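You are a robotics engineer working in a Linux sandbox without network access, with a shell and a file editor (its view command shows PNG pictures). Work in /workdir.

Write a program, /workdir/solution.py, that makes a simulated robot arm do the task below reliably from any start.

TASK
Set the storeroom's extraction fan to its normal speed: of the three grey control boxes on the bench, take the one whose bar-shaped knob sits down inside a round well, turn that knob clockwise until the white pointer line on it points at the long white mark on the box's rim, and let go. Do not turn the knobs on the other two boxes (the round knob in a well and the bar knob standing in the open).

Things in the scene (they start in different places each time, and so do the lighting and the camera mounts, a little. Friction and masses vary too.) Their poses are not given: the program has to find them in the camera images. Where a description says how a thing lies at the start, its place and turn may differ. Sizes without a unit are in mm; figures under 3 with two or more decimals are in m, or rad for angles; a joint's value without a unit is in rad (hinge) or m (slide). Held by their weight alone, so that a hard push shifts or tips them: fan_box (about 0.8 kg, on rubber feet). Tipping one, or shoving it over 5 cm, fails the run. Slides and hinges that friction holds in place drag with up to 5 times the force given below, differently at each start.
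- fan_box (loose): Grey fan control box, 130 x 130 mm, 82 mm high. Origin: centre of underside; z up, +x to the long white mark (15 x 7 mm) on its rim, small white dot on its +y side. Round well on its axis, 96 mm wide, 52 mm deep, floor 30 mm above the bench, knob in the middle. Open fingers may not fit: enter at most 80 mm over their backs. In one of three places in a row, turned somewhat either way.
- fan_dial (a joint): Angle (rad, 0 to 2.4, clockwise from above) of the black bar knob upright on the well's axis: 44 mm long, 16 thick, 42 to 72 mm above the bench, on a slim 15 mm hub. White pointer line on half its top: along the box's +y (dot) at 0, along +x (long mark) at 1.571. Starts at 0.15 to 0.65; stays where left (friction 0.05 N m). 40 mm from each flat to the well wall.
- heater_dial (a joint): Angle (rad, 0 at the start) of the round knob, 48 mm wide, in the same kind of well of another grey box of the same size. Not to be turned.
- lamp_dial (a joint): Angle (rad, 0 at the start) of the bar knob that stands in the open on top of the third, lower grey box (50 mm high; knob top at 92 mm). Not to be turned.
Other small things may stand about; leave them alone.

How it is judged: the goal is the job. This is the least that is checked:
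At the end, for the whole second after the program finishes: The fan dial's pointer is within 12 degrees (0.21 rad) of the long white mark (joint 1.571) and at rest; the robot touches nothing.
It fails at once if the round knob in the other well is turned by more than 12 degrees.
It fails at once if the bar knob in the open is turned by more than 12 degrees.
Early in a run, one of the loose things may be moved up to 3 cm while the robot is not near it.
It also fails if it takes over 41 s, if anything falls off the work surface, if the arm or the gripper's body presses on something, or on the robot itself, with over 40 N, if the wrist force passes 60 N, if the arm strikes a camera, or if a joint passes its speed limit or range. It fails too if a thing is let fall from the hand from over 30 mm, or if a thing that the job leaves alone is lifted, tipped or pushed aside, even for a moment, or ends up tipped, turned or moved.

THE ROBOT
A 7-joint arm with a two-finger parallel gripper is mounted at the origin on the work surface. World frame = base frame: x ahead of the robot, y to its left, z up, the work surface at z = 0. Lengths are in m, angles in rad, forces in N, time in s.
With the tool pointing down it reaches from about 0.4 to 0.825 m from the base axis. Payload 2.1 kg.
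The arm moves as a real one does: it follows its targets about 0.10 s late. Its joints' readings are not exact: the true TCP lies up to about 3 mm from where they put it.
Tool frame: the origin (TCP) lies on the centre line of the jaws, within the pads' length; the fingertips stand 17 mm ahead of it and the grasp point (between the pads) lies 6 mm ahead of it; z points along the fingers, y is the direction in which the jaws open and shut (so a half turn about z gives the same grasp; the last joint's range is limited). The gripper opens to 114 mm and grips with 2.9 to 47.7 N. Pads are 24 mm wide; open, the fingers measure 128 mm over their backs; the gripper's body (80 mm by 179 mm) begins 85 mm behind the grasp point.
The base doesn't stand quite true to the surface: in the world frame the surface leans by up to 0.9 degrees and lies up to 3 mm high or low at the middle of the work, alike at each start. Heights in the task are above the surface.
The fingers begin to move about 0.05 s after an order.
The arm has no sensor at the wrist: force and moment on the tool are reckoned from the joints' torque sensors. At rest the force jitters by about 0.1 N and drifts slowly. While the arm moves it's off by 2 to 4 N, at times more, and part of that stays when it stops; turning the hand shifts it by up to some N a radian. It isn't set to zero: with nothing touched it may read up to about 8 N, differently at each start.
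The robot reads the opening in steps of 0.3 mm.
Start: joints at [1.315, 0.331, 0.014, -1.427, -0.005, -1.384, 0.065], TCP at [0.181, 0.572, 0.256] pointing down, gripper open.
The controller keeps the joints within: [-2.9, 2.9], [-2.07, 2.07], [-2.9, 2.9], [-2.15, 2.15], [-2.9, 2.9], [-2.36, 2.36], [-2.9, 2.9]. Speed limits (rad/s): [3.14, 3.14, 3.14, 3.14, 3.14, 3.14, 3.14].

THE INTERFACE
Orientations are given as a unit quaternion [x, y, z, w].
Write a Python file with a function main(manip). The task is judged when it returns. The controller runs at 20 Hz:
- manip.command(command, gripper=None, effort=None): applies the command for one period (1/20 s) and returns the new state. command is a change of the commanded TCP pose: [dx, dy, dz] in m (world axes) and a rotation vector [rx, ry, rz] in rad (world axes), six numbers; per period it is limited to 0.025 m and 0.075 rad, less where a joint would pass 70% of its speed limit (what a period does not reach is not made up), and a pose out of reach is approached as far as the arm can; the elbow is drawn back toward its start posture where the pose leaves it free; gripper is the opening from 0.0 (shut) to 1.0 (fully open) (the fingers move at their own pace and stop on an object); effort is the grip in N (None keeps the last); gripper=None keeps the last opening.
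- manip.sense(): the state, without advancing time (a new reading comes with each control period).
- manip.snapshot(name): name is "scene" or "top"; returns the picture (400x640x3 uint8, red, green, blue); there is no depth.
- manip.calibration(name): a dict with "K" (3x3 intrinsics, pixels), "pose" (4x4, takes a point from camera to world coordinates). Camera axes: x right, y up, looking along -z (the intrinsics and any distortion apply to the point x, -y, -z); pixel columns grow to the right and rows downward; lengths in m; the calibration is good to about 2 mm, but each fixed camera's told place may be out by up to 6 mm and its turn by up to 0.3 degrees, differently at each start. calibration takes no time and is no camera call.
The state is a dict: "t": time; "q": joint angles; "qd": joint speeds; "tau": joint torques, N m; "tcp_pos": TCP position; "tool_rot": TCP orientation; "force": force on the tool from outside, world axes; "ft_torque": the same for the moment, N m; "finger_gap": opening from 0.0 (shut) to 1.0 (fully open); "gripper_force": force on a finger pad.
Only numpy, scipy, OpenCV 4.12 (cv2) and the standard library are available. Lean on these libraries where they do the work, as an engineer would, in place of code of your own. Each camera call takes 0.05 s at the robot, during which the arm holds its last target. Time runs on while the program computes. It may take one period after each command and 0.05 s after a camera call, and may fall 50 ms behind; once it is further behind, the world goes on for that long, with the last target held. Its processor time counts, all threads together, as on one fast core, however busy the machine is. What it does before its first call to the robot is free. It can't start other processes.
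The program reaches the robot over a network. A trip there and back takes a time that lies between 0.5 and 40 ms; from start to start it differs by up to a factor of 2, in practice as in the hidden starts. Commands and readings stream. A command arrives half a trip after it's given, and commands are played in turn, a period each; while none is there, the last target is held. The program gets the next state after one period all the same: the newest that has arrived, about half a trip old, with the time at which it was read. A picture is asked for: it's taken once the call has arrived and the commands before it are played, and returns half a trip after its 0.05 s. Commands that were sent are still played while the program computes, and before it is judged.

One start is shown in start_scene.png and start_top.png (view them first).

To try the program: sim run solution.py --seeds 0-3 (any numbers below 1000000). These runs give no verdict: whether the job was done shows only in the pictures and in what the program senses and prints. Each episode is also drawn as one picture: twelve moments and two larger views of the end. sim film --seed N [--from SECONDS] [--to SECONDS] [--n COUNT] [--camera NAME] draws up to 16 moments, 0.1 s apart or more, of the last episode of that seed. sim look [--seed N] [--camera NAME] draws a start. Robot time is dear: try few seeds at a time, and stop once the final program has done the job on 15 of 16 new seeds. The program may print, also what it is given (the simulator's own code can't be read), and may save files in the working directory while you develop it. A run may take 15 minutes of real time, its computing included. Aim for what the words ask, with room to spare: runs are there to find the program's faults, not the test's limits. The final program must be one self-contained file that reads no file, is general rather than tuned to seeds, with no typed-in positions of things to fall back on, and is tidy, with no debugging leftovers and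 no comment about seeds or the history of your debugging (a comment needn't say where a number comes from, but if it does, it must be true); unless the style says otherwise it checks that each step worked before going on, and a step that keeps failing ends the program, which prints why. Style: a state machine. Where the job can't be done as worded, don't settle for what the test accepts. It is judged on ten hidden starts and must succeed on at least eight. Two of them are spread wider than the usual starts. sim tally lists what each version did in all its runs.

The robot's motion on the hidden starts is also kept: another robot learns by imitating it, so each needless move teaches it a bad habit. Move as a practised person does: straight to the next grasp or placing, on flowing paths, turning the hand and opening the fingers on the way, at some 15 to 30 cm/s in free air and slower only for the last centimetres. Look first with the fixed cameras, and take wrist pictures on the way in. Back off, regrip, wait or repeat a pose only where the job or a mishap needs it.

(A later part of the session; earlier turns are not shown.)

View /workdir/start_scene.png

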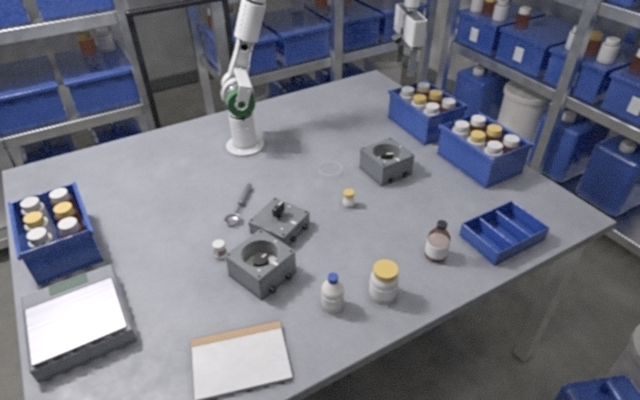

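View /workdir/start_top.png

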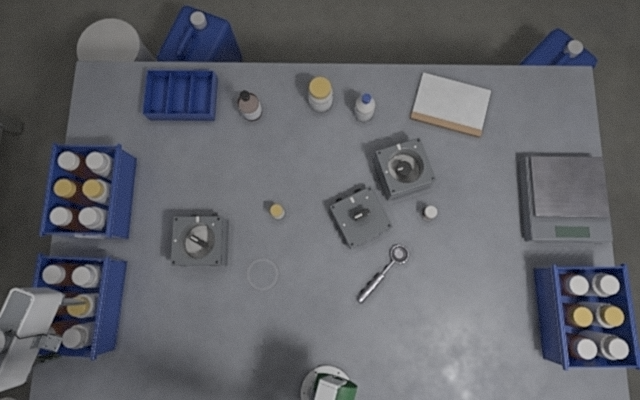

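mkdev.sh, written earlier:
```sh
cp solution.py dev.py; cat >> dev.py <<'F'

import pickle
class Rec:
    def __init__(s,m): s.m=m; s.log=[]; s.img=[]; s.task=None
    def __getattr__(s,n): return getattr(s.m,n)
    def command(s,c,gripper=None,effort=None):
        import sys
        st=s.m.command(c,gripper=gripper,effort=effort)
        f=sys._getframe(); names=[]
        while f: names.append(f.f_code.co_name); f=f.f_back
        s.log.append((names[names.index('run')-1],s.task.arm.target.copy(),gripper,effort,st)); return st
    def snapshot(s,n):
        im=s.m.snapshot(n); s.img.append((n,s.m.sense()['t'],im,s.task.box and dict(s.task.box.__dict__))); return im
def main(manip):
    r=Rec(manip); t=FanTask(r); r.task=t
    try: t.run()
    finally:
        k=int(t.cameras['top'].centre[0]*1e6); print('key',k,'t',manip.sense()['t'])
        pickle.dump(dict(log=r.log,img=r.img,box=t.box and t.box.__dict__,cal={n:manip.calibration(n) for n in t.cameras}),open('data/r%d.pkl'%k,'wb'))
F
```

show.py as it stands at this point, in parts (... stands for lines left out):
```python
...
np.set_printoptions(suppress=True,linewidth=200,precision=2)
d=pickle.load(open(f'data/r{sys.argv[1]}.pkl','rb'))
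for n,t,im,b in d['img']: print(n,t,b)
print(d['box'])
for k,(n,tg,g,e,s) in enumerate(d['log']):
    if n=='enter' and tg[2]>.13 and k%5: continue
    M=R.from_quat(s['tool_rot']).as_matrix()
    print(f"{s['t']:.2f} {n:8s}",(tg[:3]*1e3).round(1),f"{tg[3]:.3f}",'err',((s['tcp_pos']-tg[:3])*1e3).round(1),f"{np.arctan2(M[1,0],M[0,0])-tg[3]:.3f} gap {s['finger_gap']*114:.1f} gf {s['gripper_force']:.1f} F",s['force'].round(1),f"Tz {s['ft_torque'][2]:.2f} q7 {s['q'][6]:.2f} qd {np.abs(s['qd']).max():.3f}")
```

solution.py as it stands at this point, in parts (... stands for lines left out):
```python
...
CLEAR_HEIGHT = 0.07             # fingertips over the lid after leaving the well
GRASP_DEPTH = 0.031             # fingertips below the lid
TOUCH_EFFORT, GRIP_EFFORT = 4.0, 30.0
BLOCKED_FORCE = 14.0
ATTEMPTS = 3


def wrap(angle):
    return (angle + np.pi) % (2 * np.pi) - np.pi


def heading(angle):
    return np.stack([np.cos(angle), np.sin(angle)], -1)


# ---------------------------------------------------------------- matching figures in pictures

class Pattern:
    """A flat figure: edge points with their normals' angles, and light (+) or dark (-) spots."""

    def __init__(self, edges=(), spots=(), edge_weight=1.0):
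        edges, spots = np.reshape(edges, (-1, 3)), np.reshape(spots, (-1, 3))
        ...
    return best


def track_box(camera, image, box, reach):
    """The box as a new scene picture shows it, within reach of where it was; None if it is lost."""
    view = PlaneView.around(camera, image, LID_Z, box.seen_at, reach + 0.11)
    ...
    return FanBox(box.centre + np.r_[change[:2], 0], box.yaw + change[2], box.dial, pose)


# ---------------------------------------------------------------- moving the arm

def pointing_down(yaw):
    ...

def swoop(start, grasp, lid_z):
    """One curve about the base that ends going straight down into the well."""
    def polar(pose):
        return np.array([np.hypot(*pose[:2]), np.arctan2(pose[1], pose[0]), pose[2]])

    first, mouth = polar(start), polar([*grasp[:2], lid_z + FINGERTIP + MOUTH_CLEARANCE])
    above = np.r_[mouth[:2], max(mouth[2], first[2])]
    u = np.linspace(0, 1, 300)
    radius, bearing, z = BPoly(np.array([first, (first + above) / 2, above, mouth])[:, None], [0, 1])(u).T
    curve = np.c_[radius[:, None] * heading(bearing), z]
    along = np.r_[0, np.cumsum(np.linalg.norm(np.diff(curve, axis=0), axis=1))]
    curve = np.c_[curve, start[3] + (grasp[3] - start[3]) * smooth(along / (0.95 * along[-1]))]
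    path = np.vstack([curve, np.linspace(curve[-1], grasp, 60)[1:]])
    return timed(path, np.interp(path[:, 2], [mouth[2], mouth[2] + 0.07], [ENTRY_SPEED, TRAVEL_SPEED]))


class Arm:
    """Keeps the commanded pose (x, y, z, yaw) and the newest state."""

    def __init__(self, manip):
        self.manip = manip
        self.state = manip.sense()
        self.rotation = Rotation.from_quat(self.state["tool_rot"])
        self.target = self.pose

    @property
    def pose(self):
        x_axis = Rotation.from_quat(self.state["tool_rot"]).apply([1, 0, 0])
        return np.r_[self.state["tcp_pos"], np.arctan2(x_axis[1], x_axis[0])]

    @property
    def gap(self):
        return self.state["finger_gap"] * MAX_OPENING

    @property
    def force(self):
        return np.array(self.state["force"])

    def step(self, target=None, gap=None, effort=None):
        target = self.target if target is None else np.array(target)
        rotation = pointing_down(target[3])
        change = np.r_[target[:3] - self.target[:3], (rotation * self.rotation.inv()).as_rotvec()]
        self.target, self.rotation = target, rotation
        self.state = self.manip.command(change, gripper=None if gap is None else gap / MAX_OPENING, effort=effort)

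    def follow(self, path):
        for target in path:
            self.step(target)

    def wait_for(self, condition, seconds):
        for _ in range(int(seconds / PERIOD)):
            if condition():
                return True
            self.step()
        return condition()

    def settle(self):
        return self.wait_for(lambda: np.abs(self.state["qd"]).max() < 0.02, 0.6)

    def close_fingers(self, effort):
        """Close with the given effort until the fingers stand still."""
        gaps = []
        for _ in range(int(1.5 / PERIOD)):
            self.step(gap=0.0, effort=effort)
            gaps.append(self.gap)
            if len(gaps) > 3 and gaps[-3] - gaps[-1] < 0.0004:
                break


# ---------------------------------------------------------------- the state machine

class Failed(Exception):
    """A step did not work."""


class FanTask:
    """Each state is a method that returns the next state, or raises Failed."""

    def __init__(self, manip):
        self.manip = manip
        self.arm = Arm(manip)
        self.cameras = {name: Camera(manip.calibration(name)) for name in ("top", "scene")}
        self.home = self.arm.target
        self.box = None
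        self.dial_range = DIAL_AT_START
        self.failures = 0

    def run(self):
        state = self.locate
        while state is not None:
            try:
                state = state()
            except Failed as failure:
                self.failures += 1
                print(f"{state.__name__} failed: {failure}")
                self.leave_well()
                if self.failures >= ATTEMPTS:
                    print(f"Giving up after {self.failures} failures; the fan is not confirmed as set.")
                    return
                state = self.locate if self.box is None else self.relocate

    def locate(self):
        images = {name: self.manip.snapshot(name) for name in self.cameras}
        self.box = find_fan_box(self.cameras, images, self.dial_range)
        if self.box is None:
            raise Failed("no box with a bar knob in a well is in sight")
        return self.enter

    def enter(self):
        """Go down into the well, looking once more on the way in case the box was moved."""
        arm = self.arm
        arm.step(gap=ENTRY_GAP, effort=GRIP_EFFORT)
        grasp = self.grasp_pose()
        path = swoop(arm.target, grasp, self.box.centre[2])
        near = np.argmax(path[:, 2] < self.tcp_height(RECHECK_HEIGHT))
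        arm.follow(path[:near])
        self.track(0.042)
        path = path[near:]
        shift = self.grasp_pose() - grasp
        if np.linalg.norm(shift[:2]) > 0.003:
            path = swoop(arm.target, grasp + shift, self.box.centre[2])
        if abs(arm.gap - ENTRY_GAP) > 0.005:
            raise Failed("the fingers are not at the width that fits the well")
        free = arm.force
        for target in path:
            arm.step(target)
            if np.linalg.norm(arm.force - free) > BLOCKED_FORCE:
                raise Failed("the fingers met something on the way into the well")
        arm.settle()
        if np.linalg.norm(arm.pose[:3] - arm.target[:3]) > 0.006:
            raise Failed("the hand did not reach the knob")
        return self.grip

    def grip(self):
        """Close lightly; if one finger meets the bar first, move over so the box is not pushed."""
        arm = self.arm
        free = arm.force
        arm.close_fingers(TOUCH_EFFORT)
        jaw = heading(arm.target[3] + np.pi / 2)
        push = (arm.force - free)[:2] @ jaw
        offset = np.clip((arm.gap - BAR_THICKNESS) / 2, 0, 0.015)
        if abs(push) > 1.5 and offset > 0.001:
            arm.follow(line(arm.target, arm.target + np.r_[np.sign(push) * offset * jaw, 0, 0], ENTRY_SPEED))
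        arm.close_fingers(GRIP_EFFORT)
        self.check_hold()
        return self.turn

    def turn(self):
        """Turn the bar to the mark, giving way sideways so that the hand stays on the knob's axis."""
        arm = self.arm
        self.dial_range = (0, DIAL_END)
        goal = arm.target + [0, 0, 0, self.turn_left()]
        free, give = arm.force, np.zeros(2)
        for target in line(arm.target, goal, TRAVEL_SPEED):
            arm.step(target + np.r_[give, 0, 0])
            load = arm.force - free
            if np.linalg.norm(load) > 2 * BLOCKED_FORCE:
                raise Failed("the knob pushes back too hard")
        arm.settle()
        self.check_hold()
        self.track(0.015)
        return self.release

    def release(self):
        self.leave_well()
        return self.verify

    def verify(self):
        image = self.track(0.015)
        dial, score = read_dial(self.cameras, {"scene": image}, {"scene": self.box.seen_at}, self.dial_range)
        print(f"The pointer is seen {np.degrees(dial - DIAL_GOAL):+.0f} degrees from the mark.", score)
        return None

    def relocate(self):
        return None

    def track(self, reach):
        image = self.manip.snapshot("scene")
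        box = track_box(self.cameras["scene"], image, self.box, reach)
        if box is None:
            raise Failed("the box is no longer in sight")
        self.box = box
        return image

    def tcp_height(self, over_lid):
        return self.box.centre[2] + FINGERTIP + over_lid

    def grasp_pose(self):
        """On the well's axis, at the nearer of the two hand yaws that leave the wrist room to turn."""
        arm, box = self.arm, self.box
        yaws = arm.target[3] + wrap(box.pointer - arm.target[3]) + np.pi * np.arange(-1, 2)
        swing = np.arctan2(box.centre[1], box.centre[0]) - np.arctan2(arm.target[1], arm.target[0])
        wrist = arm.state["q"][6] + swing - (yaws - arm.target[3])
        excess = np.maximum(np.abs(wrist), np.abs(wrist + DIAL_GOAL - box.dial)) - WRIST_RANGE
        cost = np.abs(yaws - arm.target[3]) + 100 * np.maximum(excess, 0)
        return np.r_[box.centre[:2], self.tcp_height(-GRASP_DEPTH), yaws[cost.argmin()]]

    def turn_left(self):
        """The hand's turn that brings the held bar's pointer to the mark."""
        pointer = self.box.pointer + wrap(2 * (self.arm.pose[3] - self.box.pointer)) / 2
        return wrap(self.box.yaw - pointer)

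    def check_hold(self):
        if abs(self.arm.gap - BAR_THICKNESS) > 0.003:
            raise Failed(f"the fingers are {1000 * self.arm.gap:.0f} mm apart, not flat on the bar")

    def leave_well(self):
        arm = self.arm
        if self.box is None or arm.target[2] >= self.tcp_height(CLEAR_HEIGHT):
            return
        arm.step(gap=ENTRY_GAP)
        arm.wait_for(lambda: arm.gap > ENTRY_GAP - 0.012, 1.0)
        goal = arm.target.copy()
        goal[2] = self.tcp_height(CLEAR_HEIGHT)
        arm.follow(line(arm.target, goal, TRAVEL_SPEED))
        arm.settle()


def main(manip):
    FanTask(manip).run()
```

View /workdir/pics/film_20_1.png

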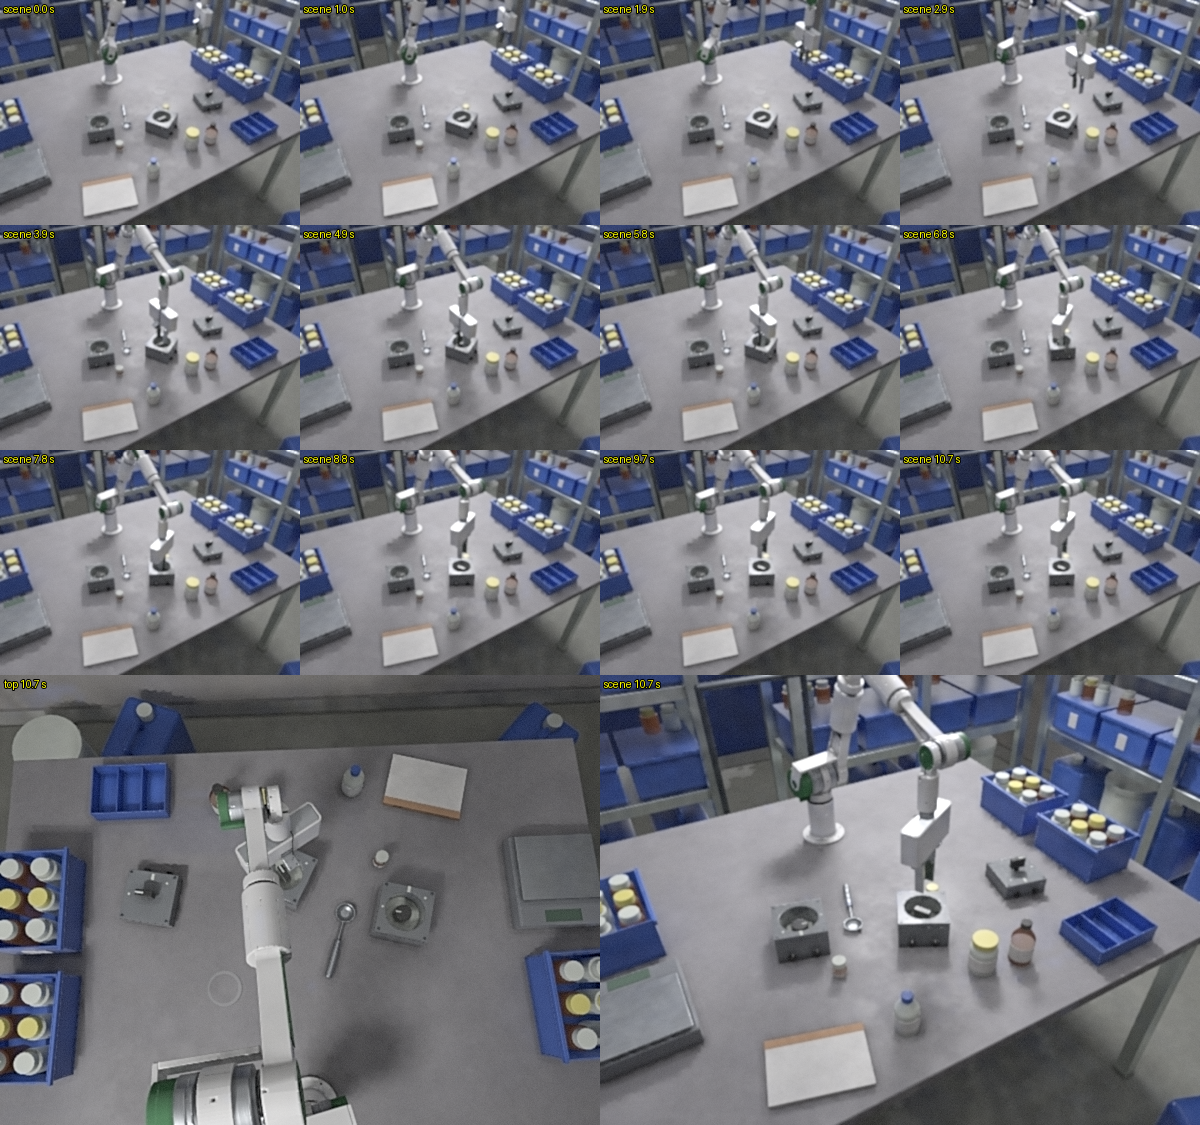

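```bash
cd /workdir; python3 - <<'E'
s=open('solution.py').read()
a=s.index('def track_box'); b=s.index('# ---------------------------------------------------------------- moving')
s=s[:a]+'''def track_box(camera, image, box, reach, turns):
    """The box in a new scene picture, moved within reach and turned within turns; None if lost."""
    view = PlaneView.around(camera, image, LID_Z, box.seen_at, reach + 0.11)
    pose, score = view.fit(LID, box.seen_at + [0, 0, np.mean(turns)], reach, np.ptp(turns) / 2)
    if score < MIN_TRACK_SCORE:
        return None
    change = pose - box.seen_at
    return FanBox(box.centre + np.r_[change[:2], 0], box.yaw + change[2], box.dial, pose)


'''+s[b:]
a=s.index('def swoop')
s=s[:a]+'''def polar(pose):
    return np.array([np.hypot(*pose[:2]), np.arctan2(pose[1], pose[0]), pose[2]])


def arc(start, goal):
    """A dense curve about the base that sets off level and arrives from straight above."""
    first, last = polar(start), polar(goal)
    above = np.r_[last[:2], max(first[2], last[2])]
    bezier = BPoly(np.array([first, np.r_[(first + last)[:2] / 2, above[2]], above, last])[:, None], [0, 1])
    radius, bearing, z = bezier(np.linspace(0, 1, 300)).T
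    curve = np.c_[radius[:, None] * heading(bearing), z]
    along = np.r_[0, np.cumsum(np.linalg.norm(np.diff(curve, axis=0), axis=1))]
    return np.c_[curve, start[3] + (goal[3] - start[3]) * smooth(along / (0.95 * along[-1]))]


def swoop(start, grasp, mouth_z):
    """One flowing path to the well's mouth and on straight down, slowing for the last centimetres."""
    mouth = np.r_[grasp[:2], mouth_z, grasp[3]]
    path = np.vstack([arc(start, mouth), np.linspace(mouth, grasp, 60)[1:]])
    return timed(path, np.interp(path[:, 2], [mouth_z, mouth_z + 0.07], [ENTRY_SPEED, TRAVEL_SPEED]))


class Arm:
    """Keeps the commanded pose (x, y, z, yaw) and the newest state."""

    def __init__(self, manip):
        self.manip = manip
        self.state = manip.sense()
        self.rotation = Rotation.from_quat(self.state["tool_rot"])
        self.target = self.pose
        self.motion = np.zeros(4)

    @property
    def pose(self):
        x_axis = Rotation.from_quat(self.state["tool_rot"]).apply([1, 0, 0])
        return np.r_[self.state["tcp_pos"], np.arctan2(x_axis[1], x_axis[0])]

    @property
    def gap(self):
        return self.state["finger_gap"] * MAX_OPENING

    @property
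    def force(self):
        return np.array(self.state["force"])

    @property
    def wrist(self):
        return self.state["q"][6]

    @property
    def still(self):
        return np.linalg.norm(self.motion[:3]) < 0.001 and abs(wrap(self.motion[3])) < 0.01

    def step(self, target=None, gap=None, effort=None):
        target = self.target if target is None else np.array(target)
        rotation, before = pointing_down(target[3]), self.pose
        change = np.r_[target[:3] - self.target[:3], (rotation * self.rotation.inv()).as_rotvec()]
        self.target, self.rotation = target, rotation
        self.state = self.manip.command(change, gripper=None if gap is None else gap / MAX_OPENING, effort=effort)
        self.motion = self.pose - before

    def follow(self, path):
        for target in path:
            self.step(target)

    def wait_for(self, condition, seconds, step=None):
        for _ in range(round(seconds / PERIOD)):
            if condition():
                return True
            (step or self.step)()
        return condition()

    def close_lightly(self):
        """Close the fingers until they meet something."""
        gaps = []
        for _ in range(round(1.0 / PERIOD)):
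            self.step(gap=0.0, effort=TOUCH_EFFORT)
            gaps.append(self.gap)
            if len(gaps) > 3 and gaps[-2] - gaps[-1] < 0.0005:
                break


class Hold:
    """Moves a hand that holds the knob.

    It presses down, since the knob's friction would otherwise spin the box on its feet, and
    sideways it follows the arm's deflection, so that the hand comes to lie on the knob's axis.
    """

    def __init__(self, arm):
        self.arm = arm
        self.free_force = arm.force[2]
        self.free_error = (arm.pose - arm.target)[:2]
        self.lowest = arm.target[2] - MAX_SINK

    @property
    def press(self):
        return self.arm.force[2] - self.free_force

    def step(self, yaw=None):
        arm = self.arm
        target = arm.target.copy()
        target[:2] += GIVE * ((arm.pose - target)[:2] - self.free_error)
        target[2] = max(target[2] - PRESS_GAIN * (PRESS_FORCE - self.press), self.lowest)
        target[3] = target[3] if yaw is None else yaw
        arm.step(target, gap=0.0, effort=GRIP_EFFORT)
        if abs(self.press) > MAX_PRESS:
            raise Failed("the knob pushes back too hard")


# ---------------------------------------------------------------- the state machine

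class FanTask:
    """Each state is a method that returns the next state, or raises Failed."""

    def __init__(self, manip):
        self.manip = manip
        self.arm = Arm(manip)
        self.cameras = {name: Camera(manip.calibration(name)) for name in ("top", "scene")}
        self.home = self.arm.target
        self.dial_range = DIAL_AT_START
        self.box = None
        self.hold = None
        self.pointer_from_hand = 0.0
        self.turns = 0

    def run(self):
        state, failures = self.locate, 0
        while state is not None:
            try:
                state = state()
            except Failed as failure:
                failures += 1
                print(f"{state.__name__} failed: {failure}.")
                self.leave_well()
                if failures >= ATTEMPTS or self.arm.state["t"] > LAST_RETRY_TIME:
                    print("Giving up: the fan is not confirmed to be at its normal speed.")
                    return
                state = self.enter if isinstance(failure, OffMark) else self.clear_view

    # States

    def locate(self):
        images = {name: self.manip.snapshot(name) for name in self.cameras}
        self.box = find_fan_box(self.cameras, images, self.dial_range)
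        if self.box is None:
            raise Failed("no box with a bar knob in a well is in sight")
        return self.enter

    def enter(self):
        """Go down into the well, looking once more on the way in case the box was moved."""
        arm = self.arm
        arm.step(gap=ENTRY_GAP)
        grasp = self.grasp_pose()
        path = swoop(arm.target, grasp, self.tcp_height(MOUTH_CLEARANCE))
        near = np.argmax(path[:, 2] < self.tcp_height(RECHECK_HEIGHT))
        arm.follow(path[:near])
        self.track(0.042, (-0.36, 0.36))
        if np.linalg.norm(self.box.centre[:2] - grasp[:2]) > 0.003:
            path = swoop(arm.target, self.grasp_pose(), self.tcp_height(MOUTH_CLEARANCE))
        else:
            path = path[near:]
        if abs(arm.gap - ENTRY_GAP) > 0.005:
            raise Failed("the fingers are not at the width that fits the well")
        free = arm.force
        for target in path:
            arm.step(target)
            if np.linalg.norm(arm.force - free) > BLOCKED_FORCE:
                raise Failed("the fingers met something on the way into the well")
        if not arm.wait_for(lambda: np.linalg.norm((arm.pose - arm.target)[:3]) < 0.006, 0.6):
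            raise Failed("the hand did not reach the knob")
        return self.grip

    def grip(self):
        """Close lightly, move over if one finger meets the bar first, then grip and press."""
        arm = self.arm
        self.hold = Hold(arm)
        free = arm.force
        arm.close_lightly()
        jaw = heading(arm.target[3] + np.pi / 2)
        push = (arm.force - free)[:2] @ jaw
        offset = (arm.gap - BAR_THICKNESS) / 2
        if abs(push) > 1.5 and offset > 0.0015:
            arm.follow(line(arm.target, arm.target + np.r_[np.sign(push) * offset * jaw, 0, 0], ENTRY_SPEED))
        pressed = arm.wait_for(lambda: self.hold.press > PRESS_FORCE / 2 and self.on_bar(), 1.5, self.hold.step)
        if not pressed:
            raise Failed(f"no firm hold on the bar ({1000 * arm.gap:.0f} mm between the fingers)")
        self.pointer_from_hand = np.pi * np.round((self.box.pointer - arm.target[3]) / np.pi)
        self.dial_range = (0, DIAL_END)
        self.turns = 0
        return self.turn

    def turn(self):
        """Turn the bar to the mark; go on further if the box is seen to have turned with it."""
        arm = self.arm
        angle = self.turn_left()
        if abs(arm.wrist - angle) > WRIST_RANGE + 0.2:
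            raise Failed("the wrist has no room left for the turn")
        for target in line(arm.target, arm.target + [0, 0, 0, angle], TRAVEL_SPEED):
            self.hold.step(target[3])
        arm.wait_for(lambda: abs(wrap(arm.pose[3] - arm.target[3])) < 0.02, 0.5, self.hold.step)
        if not self.on_bar():
            raise Failed("the bar slipped in the fingers")
        self.track(0.015, (min(angle, 0) - 0.1, max(angle, 0) + 0.1))
        self.turns += 1
        if abs(self.turn_left()) < HELD_TOLERANCE:
            return self.release
        if self.turns >= ATTEMPTS:
            raise Failed("the box keeps turning with the knob")
        return self.turn

    def release(self):
        self.leave_well()
        if self.arm.gap < ENTRY_GAP - 0.005:
            raise Failed("the fingers did not open")
        return self.verify

    def verify(self):
        image = self.track(0.015, (-0.2, 0.2))
        dial, score = read_dial(self.cameras, {"scene": image}, {"scene": self.box.seen_at}, self.dial_range)
        if score < MIN_BAR_SCORE:
            print("Done by the hand's angle; the pointer is not clear enough in the last picture to read.")
            return None
        self.box.dial = dial
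        report = f"the pointer is seen {np.degrees(dial - DIAL_GOAL):+.0f} degrees from the mark"
        if abs(dial - DIAL_GOAL) > SEEN_TOLERANCE:
            raise OffMark(report)
        print(f"Done: {report}.")
        return None

    def clear_view(self):
        """Take the arm back to where both cameras see the boxes."""
        if self.box is not None:
            self.arm.follow(timed(arc(self.home, self.arm.target)[::-1], TRAVEL_SPEED))
        return self.locate

    # Helpers

    def track(self, reach, turns):
        image = self.manip.snapshot("scene")
        box = track_box(self.cameras["scene"], image, self.box, reach, turns)
        if box is None:
            raise Failed("the box is no longer where it was seen")
        self.box = box
        return image

    def tcp_height(self, over_lid):
        """The TCP's height that puts the fingertips so far over the lid."""
        return self.box.centre[2] + FINGERTIP + over_lid

    def grasp_pose(self):
        """On the well's axis, at the nearest hand yaw along the bar that leaves the wrist room to turn."""
        arm, box = self.arm, self.box
        changes = wrap(box.pointer - arm.target[3]) + np.pi * np.arange(-1, 2)
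        wrist = arm.wrist + polar(box.centre)[1] - polar(arm.pose)[1] - changes
        excess = np.maximum(np.abs(wrist), np.abs(wrist + DIAL_GOAL - box.dial)) - WRIST_RANGE
        change = changes[np.argmin(np.abs(changes) + 100 * np.maximum(excess, 0))]
        return np.r_[box.centre[:2], self.tcp_height(-GRASP_DEPTH), arm.target[3] + change]

    def turn_left(self):
        """The hand's turn that brings the held bar's pointer to the mark."""
        return wrap(self.box.yaw - self.arm.target[3] - self.pointer_from_hand)

    def on_bar(self):
        return abs(self.arm.gap - BAR_THICKNESS) < 0.002

    def leave_well(self):
        """Open the fingers as far as the well allows and rise straight out of it."""
        arm = self.arm
        if self.box is None or arm.target[2] > self.tcp_height(RECHECK_HEIGHT):
            return
        arm.step(gap=ENTRY_GAP)
        arm.wait_for(lambda: arm.gap > BAR_THICKNESS + 0.012, 1.0)
        arm.follow(line(arm.target, np.r_[arm.target[:2], self.tcp_height(CLEAR_HEIGHT), arm.target[3]], TRAVEL_SPEED))


def main(manip):
    FanTask(manip).run()
'''
s=s.replace('''BLOCKED_FORCE = 14.0
ATTEMPTS = 3
''','''BLOCKED_FORCE = 14.0
PRESS_FORCE, MAX_PRESS = 12.0, 35.0
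PRESS_GAIN, MAX_SINK = 2e-5, 0.008      # per period and newton of error; in all
GIVE = 0.2                      # share of the sideways deflection followed per period

# Checks and retries:
HELD_TOLERANCE, SEEN_TOLERANCE = 0.06, 0.17
ATTEMPTS, LAST_RETRY_TIME = 3, 25.0


class Failed(Exception):
    """A step did not work."""


class OffMark(Failed):
    """The knob was let go with its pointer off the mark."""
''')
s=s.replace('''    @property
    def still(self):
        return np.linalg.norm(self.motion[:3]) < 0.001 and abs(wrap(self.motion[3])) < 0.01

''','').replace("        self.motion = np.zeros(4)\n","").replace("        self.motion = self.pose - before\n","").replace("rotation, before = pointing_down(target[3]), self.pose","rotation = pointing_down(target[3])")
open('solution.py','w').write(s)
E
sed -i "s/if n=='enter' and tg\[2\]>.13 and k%5: continue/if n=='enter' and tg[2]>.075 or (n=='release' and k%3): continue/; s/^for n,t,im,b in d.*/for n,t,im,b in d['img']: print(n,t,b and ((b['centre']*1e3).round(1),round(b['yaw'],3),round(b['dial'],2)))/; s/^print(d\['box'\])/b=d['box'];print((b['centre']*1e3).round(1),b['yaw'],b['dial'])/" show.py
sh mkdev.sh; sim run dev.py --seeds 0,1; python3 show.py 273944; python3 show.py 255525
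```

```text
seed 0: ran (10.67 s, 0.28 s of it while the program computed)
  peaks (forces smoothed over 0.04 s; joint_speed as a share of its limit): {'wrist_N': 19.52, 'joint_speed': 0.32}
  printed:
    Done: the pointer is seen -1 degrees from the mark.
    key 273944 t 9.3583
seed 1: ran (9.33 s, 0.25 s of it while the program computed)
  peaks (forces smoothed over 0.04 s; joint_speed as a share of its limit): {'wrist_N': 14.68, 'joint_speed': 0.32}
  printed:
    Done: the pointer is seen +1 degrees from the mark.
    key 255525 t 8.0167
seed 0 drawn, picture: /workdir/pics/film_22_0.png
seed 1 drawn, picture: /workdir/pics/film_22_1.png
2 run
top 0.0667 None
scene 0.1417 None
scene 4.0917 (array([ 430.8, -191.4,   86.5]), np.float64(-0.013), np.float64(0.1))
scene 8.175 (array([ 431.1, -191.4,   86.5]), np.float64(-0.01), np.float64(0.1))
scene 9.3583 (array([ 431.8, -191.4,   86.5]), np.float64(-0.007), np.float64(0.1))
[ 431.3 -191.6   86.5] -0.016358163397448285 1.56
5.09 enter    [ 430.8 -191.4   73.3] 1.457 err [ 2.2 -0.1  8.8] -0.002 gap 47.1 gf 0.0 F [-0.8  2.1 -2.3] Tz -0.07 q7 -1.88 qd 0.172
5.14 enter    [ 430.8 -191.4   72.5] 1.457 err [ 2.1 -0.1  6.1] -0.002 gap 47.1 gf 0.0 F [-0.8  1.1 -3.5] Tz -0.04 q7 -1.89 qd 0.131
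5.19 enter    [ 430.8 -191.4   72.5] 1.457 err [ 1.9 -0.   3.6] -0.002 gap 47.1 gf 0.0 F [-2.1  0.5 -0.8] Tz 0.02 q7 -1.89 qd 0.079
5.24 grip     [ 430.8 -191.4   72.5] 1.457 err [ 1.9 -0.1  2.4] -0.002 gap 47.1 gf 0.0 F [-1.1  1.8 -1.6] Tz -0.06 q7 -1.89 qd 0.035
5.29 grip     [ 430.8 -191.4   72.5] 1.457 err [ 2.  -0.1  2. ] -0.002 gap 45.9 gf 0.0 F [-1.1  1.5 -1.3] Tz -0.05 q7 -1.89 qd 0.027
5.34 grip     [ 430.8 -191.4   72.5] 1.457 err [ 2.2 -0.   1.9] -0.002 gap 41.6 gf 0.0 F [-1.2  2.  -1.9] Tz -0.07 q7 -1.89 qd 0.027
5.39 grip     [ 430.8 -191.4   72.5] 1.457 err [ 2.3 -0.   1.7] -0.002 gap 35.6 gf 0.0 F [-1.   2.1 -1.6] Tz -0.08 q7 -1.89 qd 0.027
5.44 grip     [ 430.8 -191.4   72.5] 1.457 err [ 2.2 -0.1  1.6] -0.002 gap 29.0 gf 0.0 F [-1.2  1.4 -1.4] Tz -0.04 q7 -1.88 qd 0.026
5.49 grip     [ 430.8 -191.4   72.5] 1.457 err [ 2.1 -0.1  1.5] -0.002 gap 22.4 gf 0.0 F [-0.8  1.5 -1.7] Tz -0.05 q7 -1.88 qd 0.026
5.54 grip     [ 430.8 -191.4   72.5] 1.457 err [ 2.1 -0.1  1.3] -0.007 gap 16.9 gf 3.8 F [-0.7  1.7 -1.5] Tz -0.06 q7 -1.88 qd 0.699
5.59 grip     [ 430.8 -191.4   72.5] 1.457 err [ 2.1 -0.1  1.3] -0.008 gap 16.7 gf 3.8 F [-1.5  2.5 -0.7] Tz -0.08 q7 -1.88 qd 0.116
5.64 grip     [ 430.9 -191.4   72.2] 1.457 err [ 2.  -0.1  1.5] -0.008 gap 16.1 gf 29.2 F [-1.4  3.   0. ] Tz -0.13 q7 -1.88 qd 0.040
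5.69 grip     [ 430.9 -191.4   72. ] 1.457 err [ 2.  -0.1  1.8] -0.007 gap 16.1 gf 29.2 F [-1.5  2.5  0. ] Tz -0.12 q7 -1.88 qd 0.025
5.74 grip     [ 430.9 -191.4   71.8] 1.457 err [ 2.  -0.1  2. ] -0.006 gap 16.1 gf 29.2 F [-1.   2.7  0.6] Tz -0.14 q7 -1.88 qd 0.026
5.79 grip     [ 430.9 -191.4   71.6] 1.457 err [ 2.  -0.1  2.2] -0.006 gap 16.1 gf 29.3 F [-1.1  2.7  1. ] Tz -0.16 q7 -1.88 qd 0.026
5.84 grip     [ 430.9 -191.5   71.3] 1.457 err [ 2.  -0.1  2.4] -0.006 gap 16.1 gf 29.3 F [-0.9  3.   1.4] Tz -0.18 q7 -1.88 qd 0.025
5.89 grip     [ 431.  -191.5   71.2] 1.457 err [ 1.9 -0.1  2.6] -0.005 gap 16.1 gf 29.3 F [-1.1  3.1  2.1] Tz -0.18 q7 -1.88 qd 0.026
5.94 grip     [ 431.  -191.5   71. ] 1.457 err [ 1.9 -0.1  2.7] -0.005 gap 16.1 gf 29.3 F [-1.3  3.   2.9] Tz -0.17 q7 -1.88 qd 0.024
5.99 grip     [ 431.  -191.5   70.8] 1.457 err [ 1.9 -0.1  2.9] -0.004 gap 16.1 gf 29.3 F [-1.5  3.5  3.9] Tz -0.18 q7 -1.88 qd 0.023
6.04 grip     [ 431.  -191.5   70.7] 1.457 err [ 1.9 -0.1  3. ] -0.004 gap 16.1 gf 29.3 F [-1.8  3.4  4.5] Tz -0.17 q7 -1.88 qd 0.022
6.09 grip     [ 431.  -191.5   70.5] 1.457 err [ 1.9 -0.1  3.2] -0.003 gap 16.1 gf 29.3 F [-1.9  3.7  4.7] Tz -0.19 q7 -1.88 qd 0.023
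6.14 grip     [ 431.  -191.5   70.4] 1.457 err [ 1.9 -0.1  3.3] -0.003 gap 16.1 gf 29.3 F [-2.1  3.8  5.3] Tz -0.19 q7 -1.88 qd 0.022
6.19 turn     [ 431.  -191.5   70.3] 1.451 err [ 1.9 -0.1  3.4] 0.004 gap 16.1 gf 29.3 F [-2.2  3.8  5.7] Tz -0.19 q7 -1.88 qd 0.022
6.24 turn     [ 431.  -191.5   70.2] 1.444 err [ 1.9 -0.1  3.5] 0.009 gap 16.1 gf 29.2 F [-2.5  3.9  5.9] Tz -0.15 q7 -1.88 qd 0.043
6.29 turn     [ 431.  -191.5   70.1] 1.432 err [ 1.9 -0.   3.6] 0.020 gap 16.1 gf 29.2 F [-2.4  3.9  6.3] Tz -0.12 q7 -1.87 qd 0.012
6.34 turn     [ 431.  -191.5   70. ] 1.413 err [ 1.9 -0.   3.7] 0.039 gap 16.1 gf 29.2 F [-2.5  4.   6.5] Tz -0.13 q7 -1.87 qd 0.001
6.39 turn     [ 431.  -191.5   69.9] 1.387 err [ 1.9 -0.2  3.8] 0.054 gap 16.1 gf 29.6 F [-1.6  3.2  6.9] Tz -0.05 q7 -1.86 qd 0.330
6.44 turn     [ 431.  -191.5   69.8] 1.357 err [ 1.9 -0.2  3.9] 0.068 gap 16.1 gf 29.6 F [-1.9  3.9  6.6] Tz -0.03 q7 -1.85 qd 0.384
6.49 turn     [ 431.  -191.5   69.7] 1.321 err [ 1.9 -0.1  4. ] 0.081 gap 16.1 gf 29.6 F [-2.   3.2  5.4] Tz -0.01 q7 -1.83 qd 0.494
6.54 turn     [ 431.  -191.6   69.6] 1.279 err [ 1.9 -0.1  4.1] 0.094 gap 16.1 gf 29.6 F [-1.2  2.9  3.5] Tz -0.02 q7 -1.80 qd 0.599
6.59 turn     [ 431.  -191.6   69.4] 1.231 err [ 2.  -0.1  4.3] 0.107 gap 16.1 gf 29.6 F [-0.4  3.4  5.7] Tz -0.04 q7 -1.76 qd 0.703
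6.64 turn     [ 431.  -191.6   69.3] 1.179 err [ 2.  -0.1  4.3] 0.119 gap 16.1 gf 29.6 F [0.2 3.6 7.8] Tz -0.06 q7 -1.73 qd 0.808
6.69 turn     [ 431.  -191.6   69.2] 1.125 err [ 2.  -0.1  4.4] 0.128 gap 16.1 gf 29.6 F [2.  3.8 6.7] Tz -0.11 q7 -1.68 qd 0.906
6.74 turn     [ 431.1 -191.6   69.1] 1.072 err [ 2.1 -0.1  4.5] 0.132 gap 16.1 gf 29.6 F [0.1 2.9 7.6] Tz -0.02 q7 -1.64 qd 0.965
6.79 turn     [ 431.1 -191.6   69.1] 1.018 err [ 2.1 -0.1  4.6] 0.134 gap 16.1 gf 29.6 F [0.2 2.3 7.6] Tz 0.00 q7 -1.59 qd 0.991
6.84 turn     [ 431.1 -191.6   69. ] 0.965 err [ 2.2 -0.1  4.6] 0.135 gap 16.1 gf 29.6 F [1.8 2.5 6.1] Tz -0.05 q7 -1.54 qd 1.002
6.89 turn     [ 431.2 -191.7   68.9] 0.911 err [ 2.2 -0.1  4.7] 0.136 gap 16.1 gf 29.6 F [2.3 3.  9.7] Tz -0.09 q7 -1.49 qd 1.005
6.94 turn     [ 431.2 -191.7   68.9] 0.858 err [ 2.2 -0.2  4.8] 0.136 gap 16.1 gf 29.6 F [2.3 1.6 9.2] Tz -0.05 q7 -1.44 qd 1.005
6.99 turn     [ 431.3 -191.7   68.8] 0.804 err [ 2.2 -0.2  4.8] 0.136 gap 16.1 gf 29.6 F [2.5 2.  7.7] Tz -0.06 q7 -1.39 qd 1.007
7.04 turn     [ 431.4 -191.7   68.7] 0.751 err [ 2.2 -0.2  4.8] 0.136 gap 16.1 gf 29.6 F [2.9 1.  9.4] Tz -0.06 q7 -1.34 qd 1.008
7.09 turn     [ 431.4 -191.8   68.7] 0.697 err [ 2.2 -0.2  4.9] 0.136 gap 16.1 gf 29.6 F [ 2.4  2.9 10.2] Tz -0.10 q7 -1.29 qd 1.007
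7.14 turn     [ 431.5 -191.8   68.7] 0.644 err [ 2.2 -0.3  4.9] 0.136 gap 16.1 gf 29.6 F [ 3.3  2.7 10.6] Tz -0.13 q7 -1.23 qd 1.006
7.19 turn     [ 431.5 -191.8   68.7] 0.590 err [ 2.2 -0.3  4.9] 0.136 gap 16.1 gf 29.6 F [4.8 2.4 9.1] Tz -0.19 q7 -1.18 qd 1.005
7.24 turn     [ 431.6 -191.9   68.6] 0.537 err [ 2.2 -0.3  4.9] 0.136 gap 16.1 gf 29.6 F [6.3 1.4 8. ] Tz -0.24 q7 -1.13 qd 1.005
7.29 turn     [ 431.7 -191.9   68.6] 0.483 err [ 2.2 -0.3  5. ] 0.136 gap 16.1 gf 29.6 F [ 4.2 -1.   9.5] Tz -0.12 q7 -1.08 qd 1.005
7.34 turn     [ 431.7 -192.    68.5] 0.430 err [ 2.2 -0.3  5. ] 0.136 gap 16.1 gf 29.6 F [ 4.6 -0.8 10. ] Tz -0.15 q7 -1.03 qd 1.004
7.39 turn     [ 431.8 -192.1   68.5] 0.376 err [ 2.2 -0.3  5.1] 0.136 gap 16.1 gf 29.6 F [ 5.7 -0.  10.7] Tz -0.23 q7 -0.98 qd 1.004
7.44 turn     [ 431.8 -192.1   68.5] 0.322 err [ 2.2 -0.4  5.1] 0.136 gap 16.1 gf 29.6 F [ 5.9 -1.5  9.6] Tz -0.24 q7 -0.93 qd 1.003
7.49 turn     [ 431.9 -192.2   68.5] 0.269 err [ 2.2 -0.4  5.1] 0.136 gap 16.1 gf 29.6 F [ 6.   0.6 11.9] Tz -0.26 q7 -0.88 qd 1.004
7.54 turn     [ 431.9 -192.2   68.5] 0.216 err [ 2.1 -0.4  5.1] 0.135 gap 16.1 gf 29.6 F [ 6.2  0.3 10.6] Tz -0.26 q7 -0.83 qd 1.003
7.59 turn     [ 432.  -192.3   68.5] 0.169 err [ 2.1 -0.4  5.1] 0.130 gap 16.1 gf 29.6 F [ 6.5 -0.4 10.3] Tz -0.29 q7 -0.78 qd 0.992
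7.64 turn     [ 432.  -192.4   68.4] 0.127 err [ 2.1 -0.4  5.1] 0.120 gap 16.1 gf 29.6 F [ 6.9 -0.8 10.6] Tz -0.32 q7 -0.73 qd 0.940
7.69 turn     [ 432.1 -192.5   68.4] 0.091 err [ 2.1 -0.4  5.1] 0.108 gap 16.1 gf 29.6 F [ 6.6 -1.3 11.3] Tz -0.31 q7 -0.69 qd 0.859
7.74 turn     [ 432.1 -192.5   68.4] 0.060 err [ 2.1 -0.4  5.1] 0.096 gap 16.1 gf 29.6 F [ 6.6 -1.  10.9] Tz -0.33 q7 -0.65 qd 0.766
7.79 turn     [ 432.1 -192.6   68.4] 0.035 err [ 2.  -0.4  5.1] 0.084 gap 16.1 gf 29.6 F [ 6.8 -1.1 11.1] Tz -0.34 q7 -0.61 qd 0.667
7.84 turn     [ 432.2 -192.7   68.4] 0.016 err [ 2.  -0.4  5.1] 0.071 gap 16.1 gf 29.6 F [ 6.6 -2.7 12.5] Tz -0.34 q7 -0.58 qd 0.568
7.89 turn     [ 432.2 -192.7   68.4] 0.003 err [ 2.  -0.4  5.1] 0.057 gap 16.1 gf 29.6 F [ 6.9 -2.7 12.1] Tz -0.37 q7 -0.56 qd 0.462
7.94 turn     [ 432.2 -192.8   68.5] -0.003 err [ 2.  -0.3  5.1] 0.042 gap 16.1 gf 29.6 F [ 6.5 -3.4 11. ] Tz -0.36 q7 -0.54 qd 0.352
7.99 turn     [ 432.2 -192.9   68.5] -0.010 err [ 2.  -0.3  5.1] 0.034 gap 16.1 gf 29.6 F [ 6.1 -4.  11.6] Tz -0.36 q7 -0.52 qd 0.241
8.04 turn     [ 432.2 -192.9   68.5] -0.010 err [ 2.  -0.3  5.1] 0.023 gap 16.1 gf 29.6 F [ 7.  -2.5 12.4] Tz -0.38 q7 -0.51 qd 0.183
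8.09 turn     [ 432.2 -193.    68.5] -0.010 err [ 2.  -0.2  5. ] 0.017 gap 16.1 gf 29.6 F [ 6.8 -1.9 14.8] Tz -0.39 q7 -0.50 qd 0.103
8.28 release  [ 432.2 -193.    68.5] -0.010 err [ 3.1 -0.   4.1] -0.001 gap 16.9 gf 0.0 F [ 7.6 -5.3 -0.9] Tz -0.53 q7 -0.49 qd 0.372
8.43 release  [ 432.2 -193.    68.5] -0.010 err [2.2 0.1 2.1] 0.002 gap 33.9 gf 0.0 F [ 7.7 -5.8 -1.9] Tz -0.44 q7 -0.49 qd 0.065
8.57 release  [ 432.2 -193.    75. ] -0.010 err [ 2.4 -0.8 -4.7] -0.001 gap 46.2 gf 0.0 F [ 8.4 -5.2 -3.2] Tz -0.46 q7 -0.48 qd 0.053
8.72 release  [ 432.2 -193.    94.6] -0.010 err [ -1.3   0.7 -15.8] -0.002 gap 47.1 gf 0.0 F [ 8.9 -5.7 -4.9] Tz -0.49 q7 -0.47 qd 0.290
8.88 release  [ 432.2 -193.   127. ] -0.010 err [  0.4  -0.7 -24.5] -0.004 gap 47.1 gf 0.0 F [ 7.8 -4.6 -6.6] Tz -0.43 q7 -0.45 qd 0.344
9.03 release  [ 432.2 -193.   155.3] -0.010 err [  1.1  -1.3 -19.9] -0.004 gap 47.1 gf 0.0 F [ 6.9 -7.2 -5.6] Tz -0.41 q7 -0.42 qd 0.456
9.18 release  [ 432.2 -193.   170.5] -0.010 err [ 1.8 -0.5 -9.8] -0.002 gap 47.1 gf 0.0 F [ 8.9 -4.9 -3.3] Tz -0.48 q7 -0.41 qd 0.286
top 0.0667 None
scene 0.1583 None
scene 3.3417 (array([571.8,  43.1,  78. ]), np.float64(0.579), np.float64(0.5))
scene 6.8333 (array([572.3,  44.1,  78. ]), np.float64(0.548), np.float64(0.5))
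scene 8.0167 (array([568.8,  43. ,  78. ]), np.float64(0.526), np.float64(0.5))
[569.  44.  78.] 0.5163298366025515 1.58
4.19 enter    [571.8  43.1  74.5] 1.650 err [ 2.   0.  11.7] -0.002 gap 47.1 gf 0.0 F [ 2.  -1.5  0.1] Tz -0.20 q7 -1.56 qd 0.164
4.24 enter    [571.8  43.1  70.5] 1.650 err [ 2.1 -0.  11.6] -0.002 gap 47.1 gf 0.0 F [ 1.9 -0.3 -0. ] Tz -0.16 q7 -1.56 qd 0.165
4.29 enter    [571.8  43.1  66.9] 1.650 err [ 2.1 -0.  11.3] -0.002 gap 47.1 gf 0.0 F [0.7 1.1 1. ] Tz -0.04 q7 -1.56 qd 0.164
4.34 enter    [571.8  43.1  64.8] 1.650 err [ 2.1 -0.1  9.5] -0.002 gap 47.1 gf 0.0 F [-0.4  0.6 -0.7] Tz 0.05 q7 -1.56 qd 0.155
4.39 enter    [571.8  43.1  64. ] 1.650 err [ 2.  -0.1  6.6] -0.002 gap 47.1 gf 0.0 F [ 0.4 -0.4 -1. ] Tz -0.05 q7 -1.56 qd 0.126
4.44 enter    [571.8  43.1  64. ] 1.650 err [ 1.8 -0.1  3.9] -0.002 gap 47.1 gf 0.0 F [ 1.4 -1.5 -0.9] Tz -0.15 q7 -1.56 qd 0.078
4.49 grip     [571.8  43.1  64. ] 1.650 err [ 1.8 -0.1  2.4] -0.002 gap 47.1 gf 0.0 F [ 1.9 -1.9 -0.6] Tz -0.20 q7 -1.56 qd 0.038
4.54 grip     [571.8  43.1  64. ] 1.650 err [ 1.9 -0.2  2. ] -0.002 gap 46.5 gf 0.0 F [ 1.4 -1.8 -1. ] Tz -0.16 q7 -1.56 qd 0.033
4.59 grip     [571.8  43.1  64. ] 1.650 err [ 2.1 -0.2  1.9] -0.002 gap 42.5 gf 0.0 F [ 1.3 -1.5 -0.6] Tz -0.13 q7 -1.56 qd 0.033
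4.64 grip     [571.8  43.1  64. ] 1.650 err [ 2.3 -0.2  1.7] -0.002 gap 36.5 gf 0.0 F [ 1.1 -1.8  0.1] Tz -0.13 q7 -1.56 qd 0.033
4.69 grip     [571.8  43.1  64. ] 1.650 err [ 2.2 -0.2  1.5] -0.002 gap 30.2 gf 0.0 F [ 0.9 -1.5 -0.1] Tz -0.10 q7 -1.56 qd 0.034
4.74 grip     [571.8  43.1  64. ] 1.650 err [ 3.4 -0.1  1.3] -0.007 gap 23.5 gf 0.0 F [ 1.7 -0.4 -0.1] Tz -0.13 q7 -1.55 qd 0.363
4.79 grip     [571.8  43.1  64. ] 1.650 err [5.7 0.  1.4] -0.008 gap 16.7 gf 1.9 F [ 6.7 -0.  -1.8] Tz -0.14 q7 -1.55 qd 0.071
4.84 grip     [571.8  43.1  64. ] 1.650 err [4.5 0.  1.3] -0.008 gap 16.4 gf 4.0 F [ 4.  -0.3  2. ] Tz -0.26 q7 -1.55 qd 0.048
4.89 grip     [572.3  43.1  63.8] 1.650 err [ 3.9 -0.   1.5] -0.008 gap 16.1 gf 29.6 F [ 4.4 -0.7  2.5] Tz -0.26 q7 -1.55 qd 0.180
4.94 grip     [572.8  43.1  63.6] 1.650 err [ 3.5 -0.   1.6] -0.008 gap 16.1 gf 29.6 F [ 4.7 -0.7  3. ] Tz -0.31 q7 -1.55 qd 0.032
4.99 grip     [573.1  43.2  63.4] 1.650 err [ 3.2 -0.   1.8] -0.007 gap 16.1 gf 29.6 F [ 4.7 -1.   3.7] Tz -0.33 q7 -1.55 qd 0.031
5.04 grip     [573.4  43.2  63.3] 1.650 err [ 2.9 -0.1  1.9] -0.007 gap 16.1 gf 29.7 F [ 5.  -0.4  4.9] Tz -0.35 q7 -1.55 qd 0.032
5.09 grip     [573.6  43.2  63.2] 1.650 err [ 2.7 -0.1  2. ] -0.006 gap 16.1 gf 29.7 F [ 5.1 -0.4  5.7] Tz -0.37 q7 -1.55 qd 0.031
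5.14 turn     [573.8  43.2  63.1] 1.645 err [ 2.5 -0.1  2.1] -0.000 gap 16.1 gf 29.7 F [ 5.4 -0.1  6.2] Tz -0.40 q7 -1.55 qd 0.030
5.19 turn     [573.9  43.2  63. ] 1.639 err [ 2.4 -0.1  2.2] 0.006 gap 16.1 gf 29.7 F [ 5.1 -0.   6.1] Tz -0.39 q7 -1.55 qd 0.021
5.24 turn     [574.   43.2  62.9] 1.625 err [ 2.3 -0.1  2.3] 0.018 gap 16.1 gf 29.6 F [5.  0.5 5.4] Tz -0.32 q7 -1.55 qd 0.052
5.29 turn     [574.1  43.2  62.7] 1.605 err [ 2.2 -0.1  2.5] 0.035 gap 16.1 gf 29.6 F [5.  0.2 4.5] Tz -0.17 q7 -1.54 qd 0.095
5.34 turn     [574.2  43.2  62.6] 1.579 err [ 2.1 -0.   2.6] 0.055 gap 16.1 gf 29.7 F [ 5.1 -0.3  3.8] Tz -0.15 q7 -1.54 qd 0.933
5.39 turn     [574.3  43.2  62.5] 1.548 err [2.  0.  2.8] 0.076 gap 16.1 gf 29.9 F [ 5.2 -1.2  2. ] Tz 0.06 q7 -1.53 qd 0.434
5.44 turn     [574.3  43.3  62.3] 1.512 err [0.8 0.  3. ] 0.090 gap 16.1 gf 29.9 F [ 2.4 -2.2  2.6] Tz 0.09 q7 -1.50 qd 0.435
5.49 turn     [574.1  43.3  62.1] 1.469 err [ 0.7 -0.   3.1] 0.104 gap 16.1 gf 29.9 F [ 2.9 -1.   1.6] Tz 0.09 q7 -1.48 qd 0.581
5.54 turn     [573.9  43.3  61.9] 1.421 err [ 1.  -0.   3.3] 0.118 gap 16.1 gf 29.9 F [ 4.7 -0.9  1.5] Tz -0.00 q7 -1.45 qd 0.685
5.59 turn     [573.7  43.3  61.7] 1.368 err [ 1.2 -0.1  3.5] 0.131 gap 16.1 gf 29.9 F [ 1.8 -0.7  1.8] Tz 0.24 q7 -1.41 qd 0.788
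5.64 turn     [573.6  43.3  61.5] 1.314 err [ 1.4 -0.1  3.7] 0.140 gap 16.1 gf 29.9 F [ 2.5 -1.8  1.7] Tz 0.18 q7 -1.37 qd 0.886
5.69 turn     [573.5  43.3  61.4] 1.261 err [ 1.6 -0.1  3.9] 0.144 gap 16.1 gf 29.9 F [ 3.3 -1.3  2.4] Tz 0.13 q7 -1.32 qd 0.947
5.74 turn     [573.5  43.3  61.2] 1.207 err [ 1.7 -0.1  4. ] 0.145 gap 16.1 gf 29.9 F [ 3.  -2.1  4. ] Tz 0.12 q7 -1.27 qd 0.977
5.79 turn     [573.5  43.3  61. ] 1.153 err [ 1.8 -0.2  4.2] 0.146 gap 16.1 gf 29.9 F [ 3.  -2.6  3.3] Tz 0.09 q7 -1.22 qd 0.988
5.84 turn     [573.5  43.3  60.9] 1.099 err [ 1.9 -0.2  4.3] 0.147 gap 16.1 gf 29.9 F [ 2.2 -2.1  3.6] Tz 0.17 q7 -1.17 qd 0.995
5.89 turn     [573.5  43.3  60.7] 1.045 err [ 2.  -0.2  4.5] 0.147 gap 16.1 gf 29.9 F [ 1.7 -1.2  3.2] Tz 0.22 q7 -1.12 qd 0.994
5.94 turn     [573.5  43.3  60.6] 0.991 err [ 2.  -0.2  4.6] 0.148 gap 16.1 gf 29.9 F [ 1.2 -2.2  4.2] Tz 0.18 q7 -1.07 qd 0.997
5.99 turn     [573.6  43.3  60.4] 0.937 err [ 2.1 -0.2  4.7] 0.149 gap 16.1 gf 29.9 F [-0.9 -2.9  5. ] Tz 0.25 q7 -1.02 qd 0.998
6.04 turn     [573.6  43.2  60.3] 0.884 err [ 2.1 -0.2  4.8] 0.150 gap 16.1 gf 29.9 F [ 2.  -3.1  5.2] Tz 0.06 q7 -0.97 qd 0.998
6.09 turn     [573.7  43.2  60.2] 0.830 err [ 2.1 -0.3  5. ] 0.151 gap 16.1 gf 29.9 F [ 0.9 -2.1  5.2] Tz 0.15 q7 -0.92 qd 0.998
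6.14 turn     [573.8  43.2  60.1] 0.777 err [ 2.2 -0.3  5.1] 0.150 gap 16.1 gf 29.9 F [-1.6 -2.5  4.9] Tz 0.22 q7 -0.87 qd 1.000
6.19 turn     [573.8  43.2  60. ] 0.729 err [ 2.2 -0.3  5.2] 0.144 gap 16.1 gf 29.9 F [-2.1 -2.5  5.5] Tz 0.22 q7 -0.82 qd 0.993
6.24 turn     [573.9  43.1  59.8] 0.686 err [ 2.2 -0.4  5.3] 0.134 gap 16.1 gf 29.9 F [-2.  -2.4  7.5] Tz 0.19 q7 -0.78 qd 0.951
6.29 turn     [574.   43.1  59.8] 0.649 err [ 2.2 -0.4  5.4] 0.122 gap 16.1 gf 29.9 F [-3.4 -1.7  6.4] Tz 0.28 q7 -0.73 qd 0.877
6.34 turn     [574.1  43.   59.7] 0.618 err [ 2.2 -0.4  5.4] 0.109 gap 16.1 gf 29.9 F [-3.4 -3.3  6.6] Tz 0.11 q7 -0.69 qd 0.786
6.39 turn     [574.1  43.   59.6] 0.593 err [ 2.1 -0.4  5.5] 0.095 gap 16.1 gf 29.9 F [-4.4 -2.6  8.9] Tz 0.19 q7 -0.65 qd 0.688
6.44 turn     [574.2  42.9  59.5] 0.573 err [ 2.1 -0.4  5.6] 0.081 gap 16.1 gf 29.9 F [-2.8 -1.7  8.5] Tz 0.19 q7 -0.62 qd 0.589
6.49 turn     [574.3  42.8  59.5] 0.559 err [ 2.1 -0.4  5.6] 0.067 gap 16.1 gf 29.9 F [-1.1 -3.7  7.8] Tz -0.04 q7 -0.59 qd 0.487
6.54 turn     [574.3  42.8  59.4] 0.553 err [ 2.1 -0.4  5.7] 0.051 gap 16.1 gf 29.9 F [-2.  -2.   8.2] Tz 0.11 q7 -0.57 qd 0.388
6.59 turn     [574.4  42.7  59.4] 0.548 err [ 2.  -0.3  5.7] 0.040 gap 16.1 gf 29.9 F [-2.  -2.2  8.1] Tz 0.09 q7 -0.55 qd 0.265
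6.64 turn     [574.4  42.7  59.3] 0.548 err [ 2.  -0.3  5.8] 0.029 gap 16.1 gf 29.9 F [-2.1 -1.6  9.3] Tz 0.13 q7 -0.54 qd 0.191
6.69 turn     [574.5  42.6  59.3] 0.548 err [ 2.  -0.3  5.8] 0.022 gap 16.1 gf 29.9 F [-3.6 -1.4 12.2] Tz 0.15 q7 -0.54 qd 0.113
6.74 turn     [574.5  42.6  59.3] 0.548 err [ 2.  -0.3  5.7] 0.019 gap 16.1 gf 29.9 F [-4.1 -1.6 14.5] Tz 0.13 q7 -0.53 qd 0.067
6.93 release  [574.5  42.6  59.3] 0.548 err [ 1.7 -0.2  5.4] 0.008 gap 16.4 gf 0.3 F [-2.4 -2.3  3.4] Tz -0.10 q7 -0.52 qd 0.474
7.08 release  [574.5  42.6  59.3] 0.548 err [-1.2 -0.8  2. ] 0.003 gap 32.7 gf 0.0 F [-3.2 -4.9 -0.9] Tz -0.29 q7 -0.51 qd 0.069
7.23 release  [574.5  42.6  65.9] 0.548 err [ 1.9 -0.3 -5.3] 0.000 gap 45.9 gf 0.0 F [-4.9 -4.3 -0.5] Tz -0.26 q7 -0.50 qd 0.065
7.38 release  [574.5  42.6  85.6] 0.548 err [ -1.4  -0.8 -17.5] -0.001 gap 47.1 gf 0.0 F [-3.8 -5.  -2.3] Tz -0.32 q7 -0.50 qd 0.262
7.53 release  [574.5  42.6 118.2] 0.548 err [ -0.5  -0.6 -26.6] -0.002 gap 47.1 gf 0.0 F [-4.3 -3.1 -3.5] Tz -0.16 q7 -0.49 qd 0.313
7.68 release  [574.5  42.6 146.7] 0.548 err [  1.4  -0.5 -21.9] -0.002 gap 47.1 gf 0.0 F [-3.1 -3.5 -1. ] Tz -0.19 q7 -0.48 qd 0.420
7.83 release  [574.5  42.6 162. ] 0.548 err [  1.7  -0.5 -10.7] -0.002 gap 47.1 gf 0.0 F [-4.5 -3.  -2.3] Tz -0.16 q7 -0.47 qd 0.275
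```

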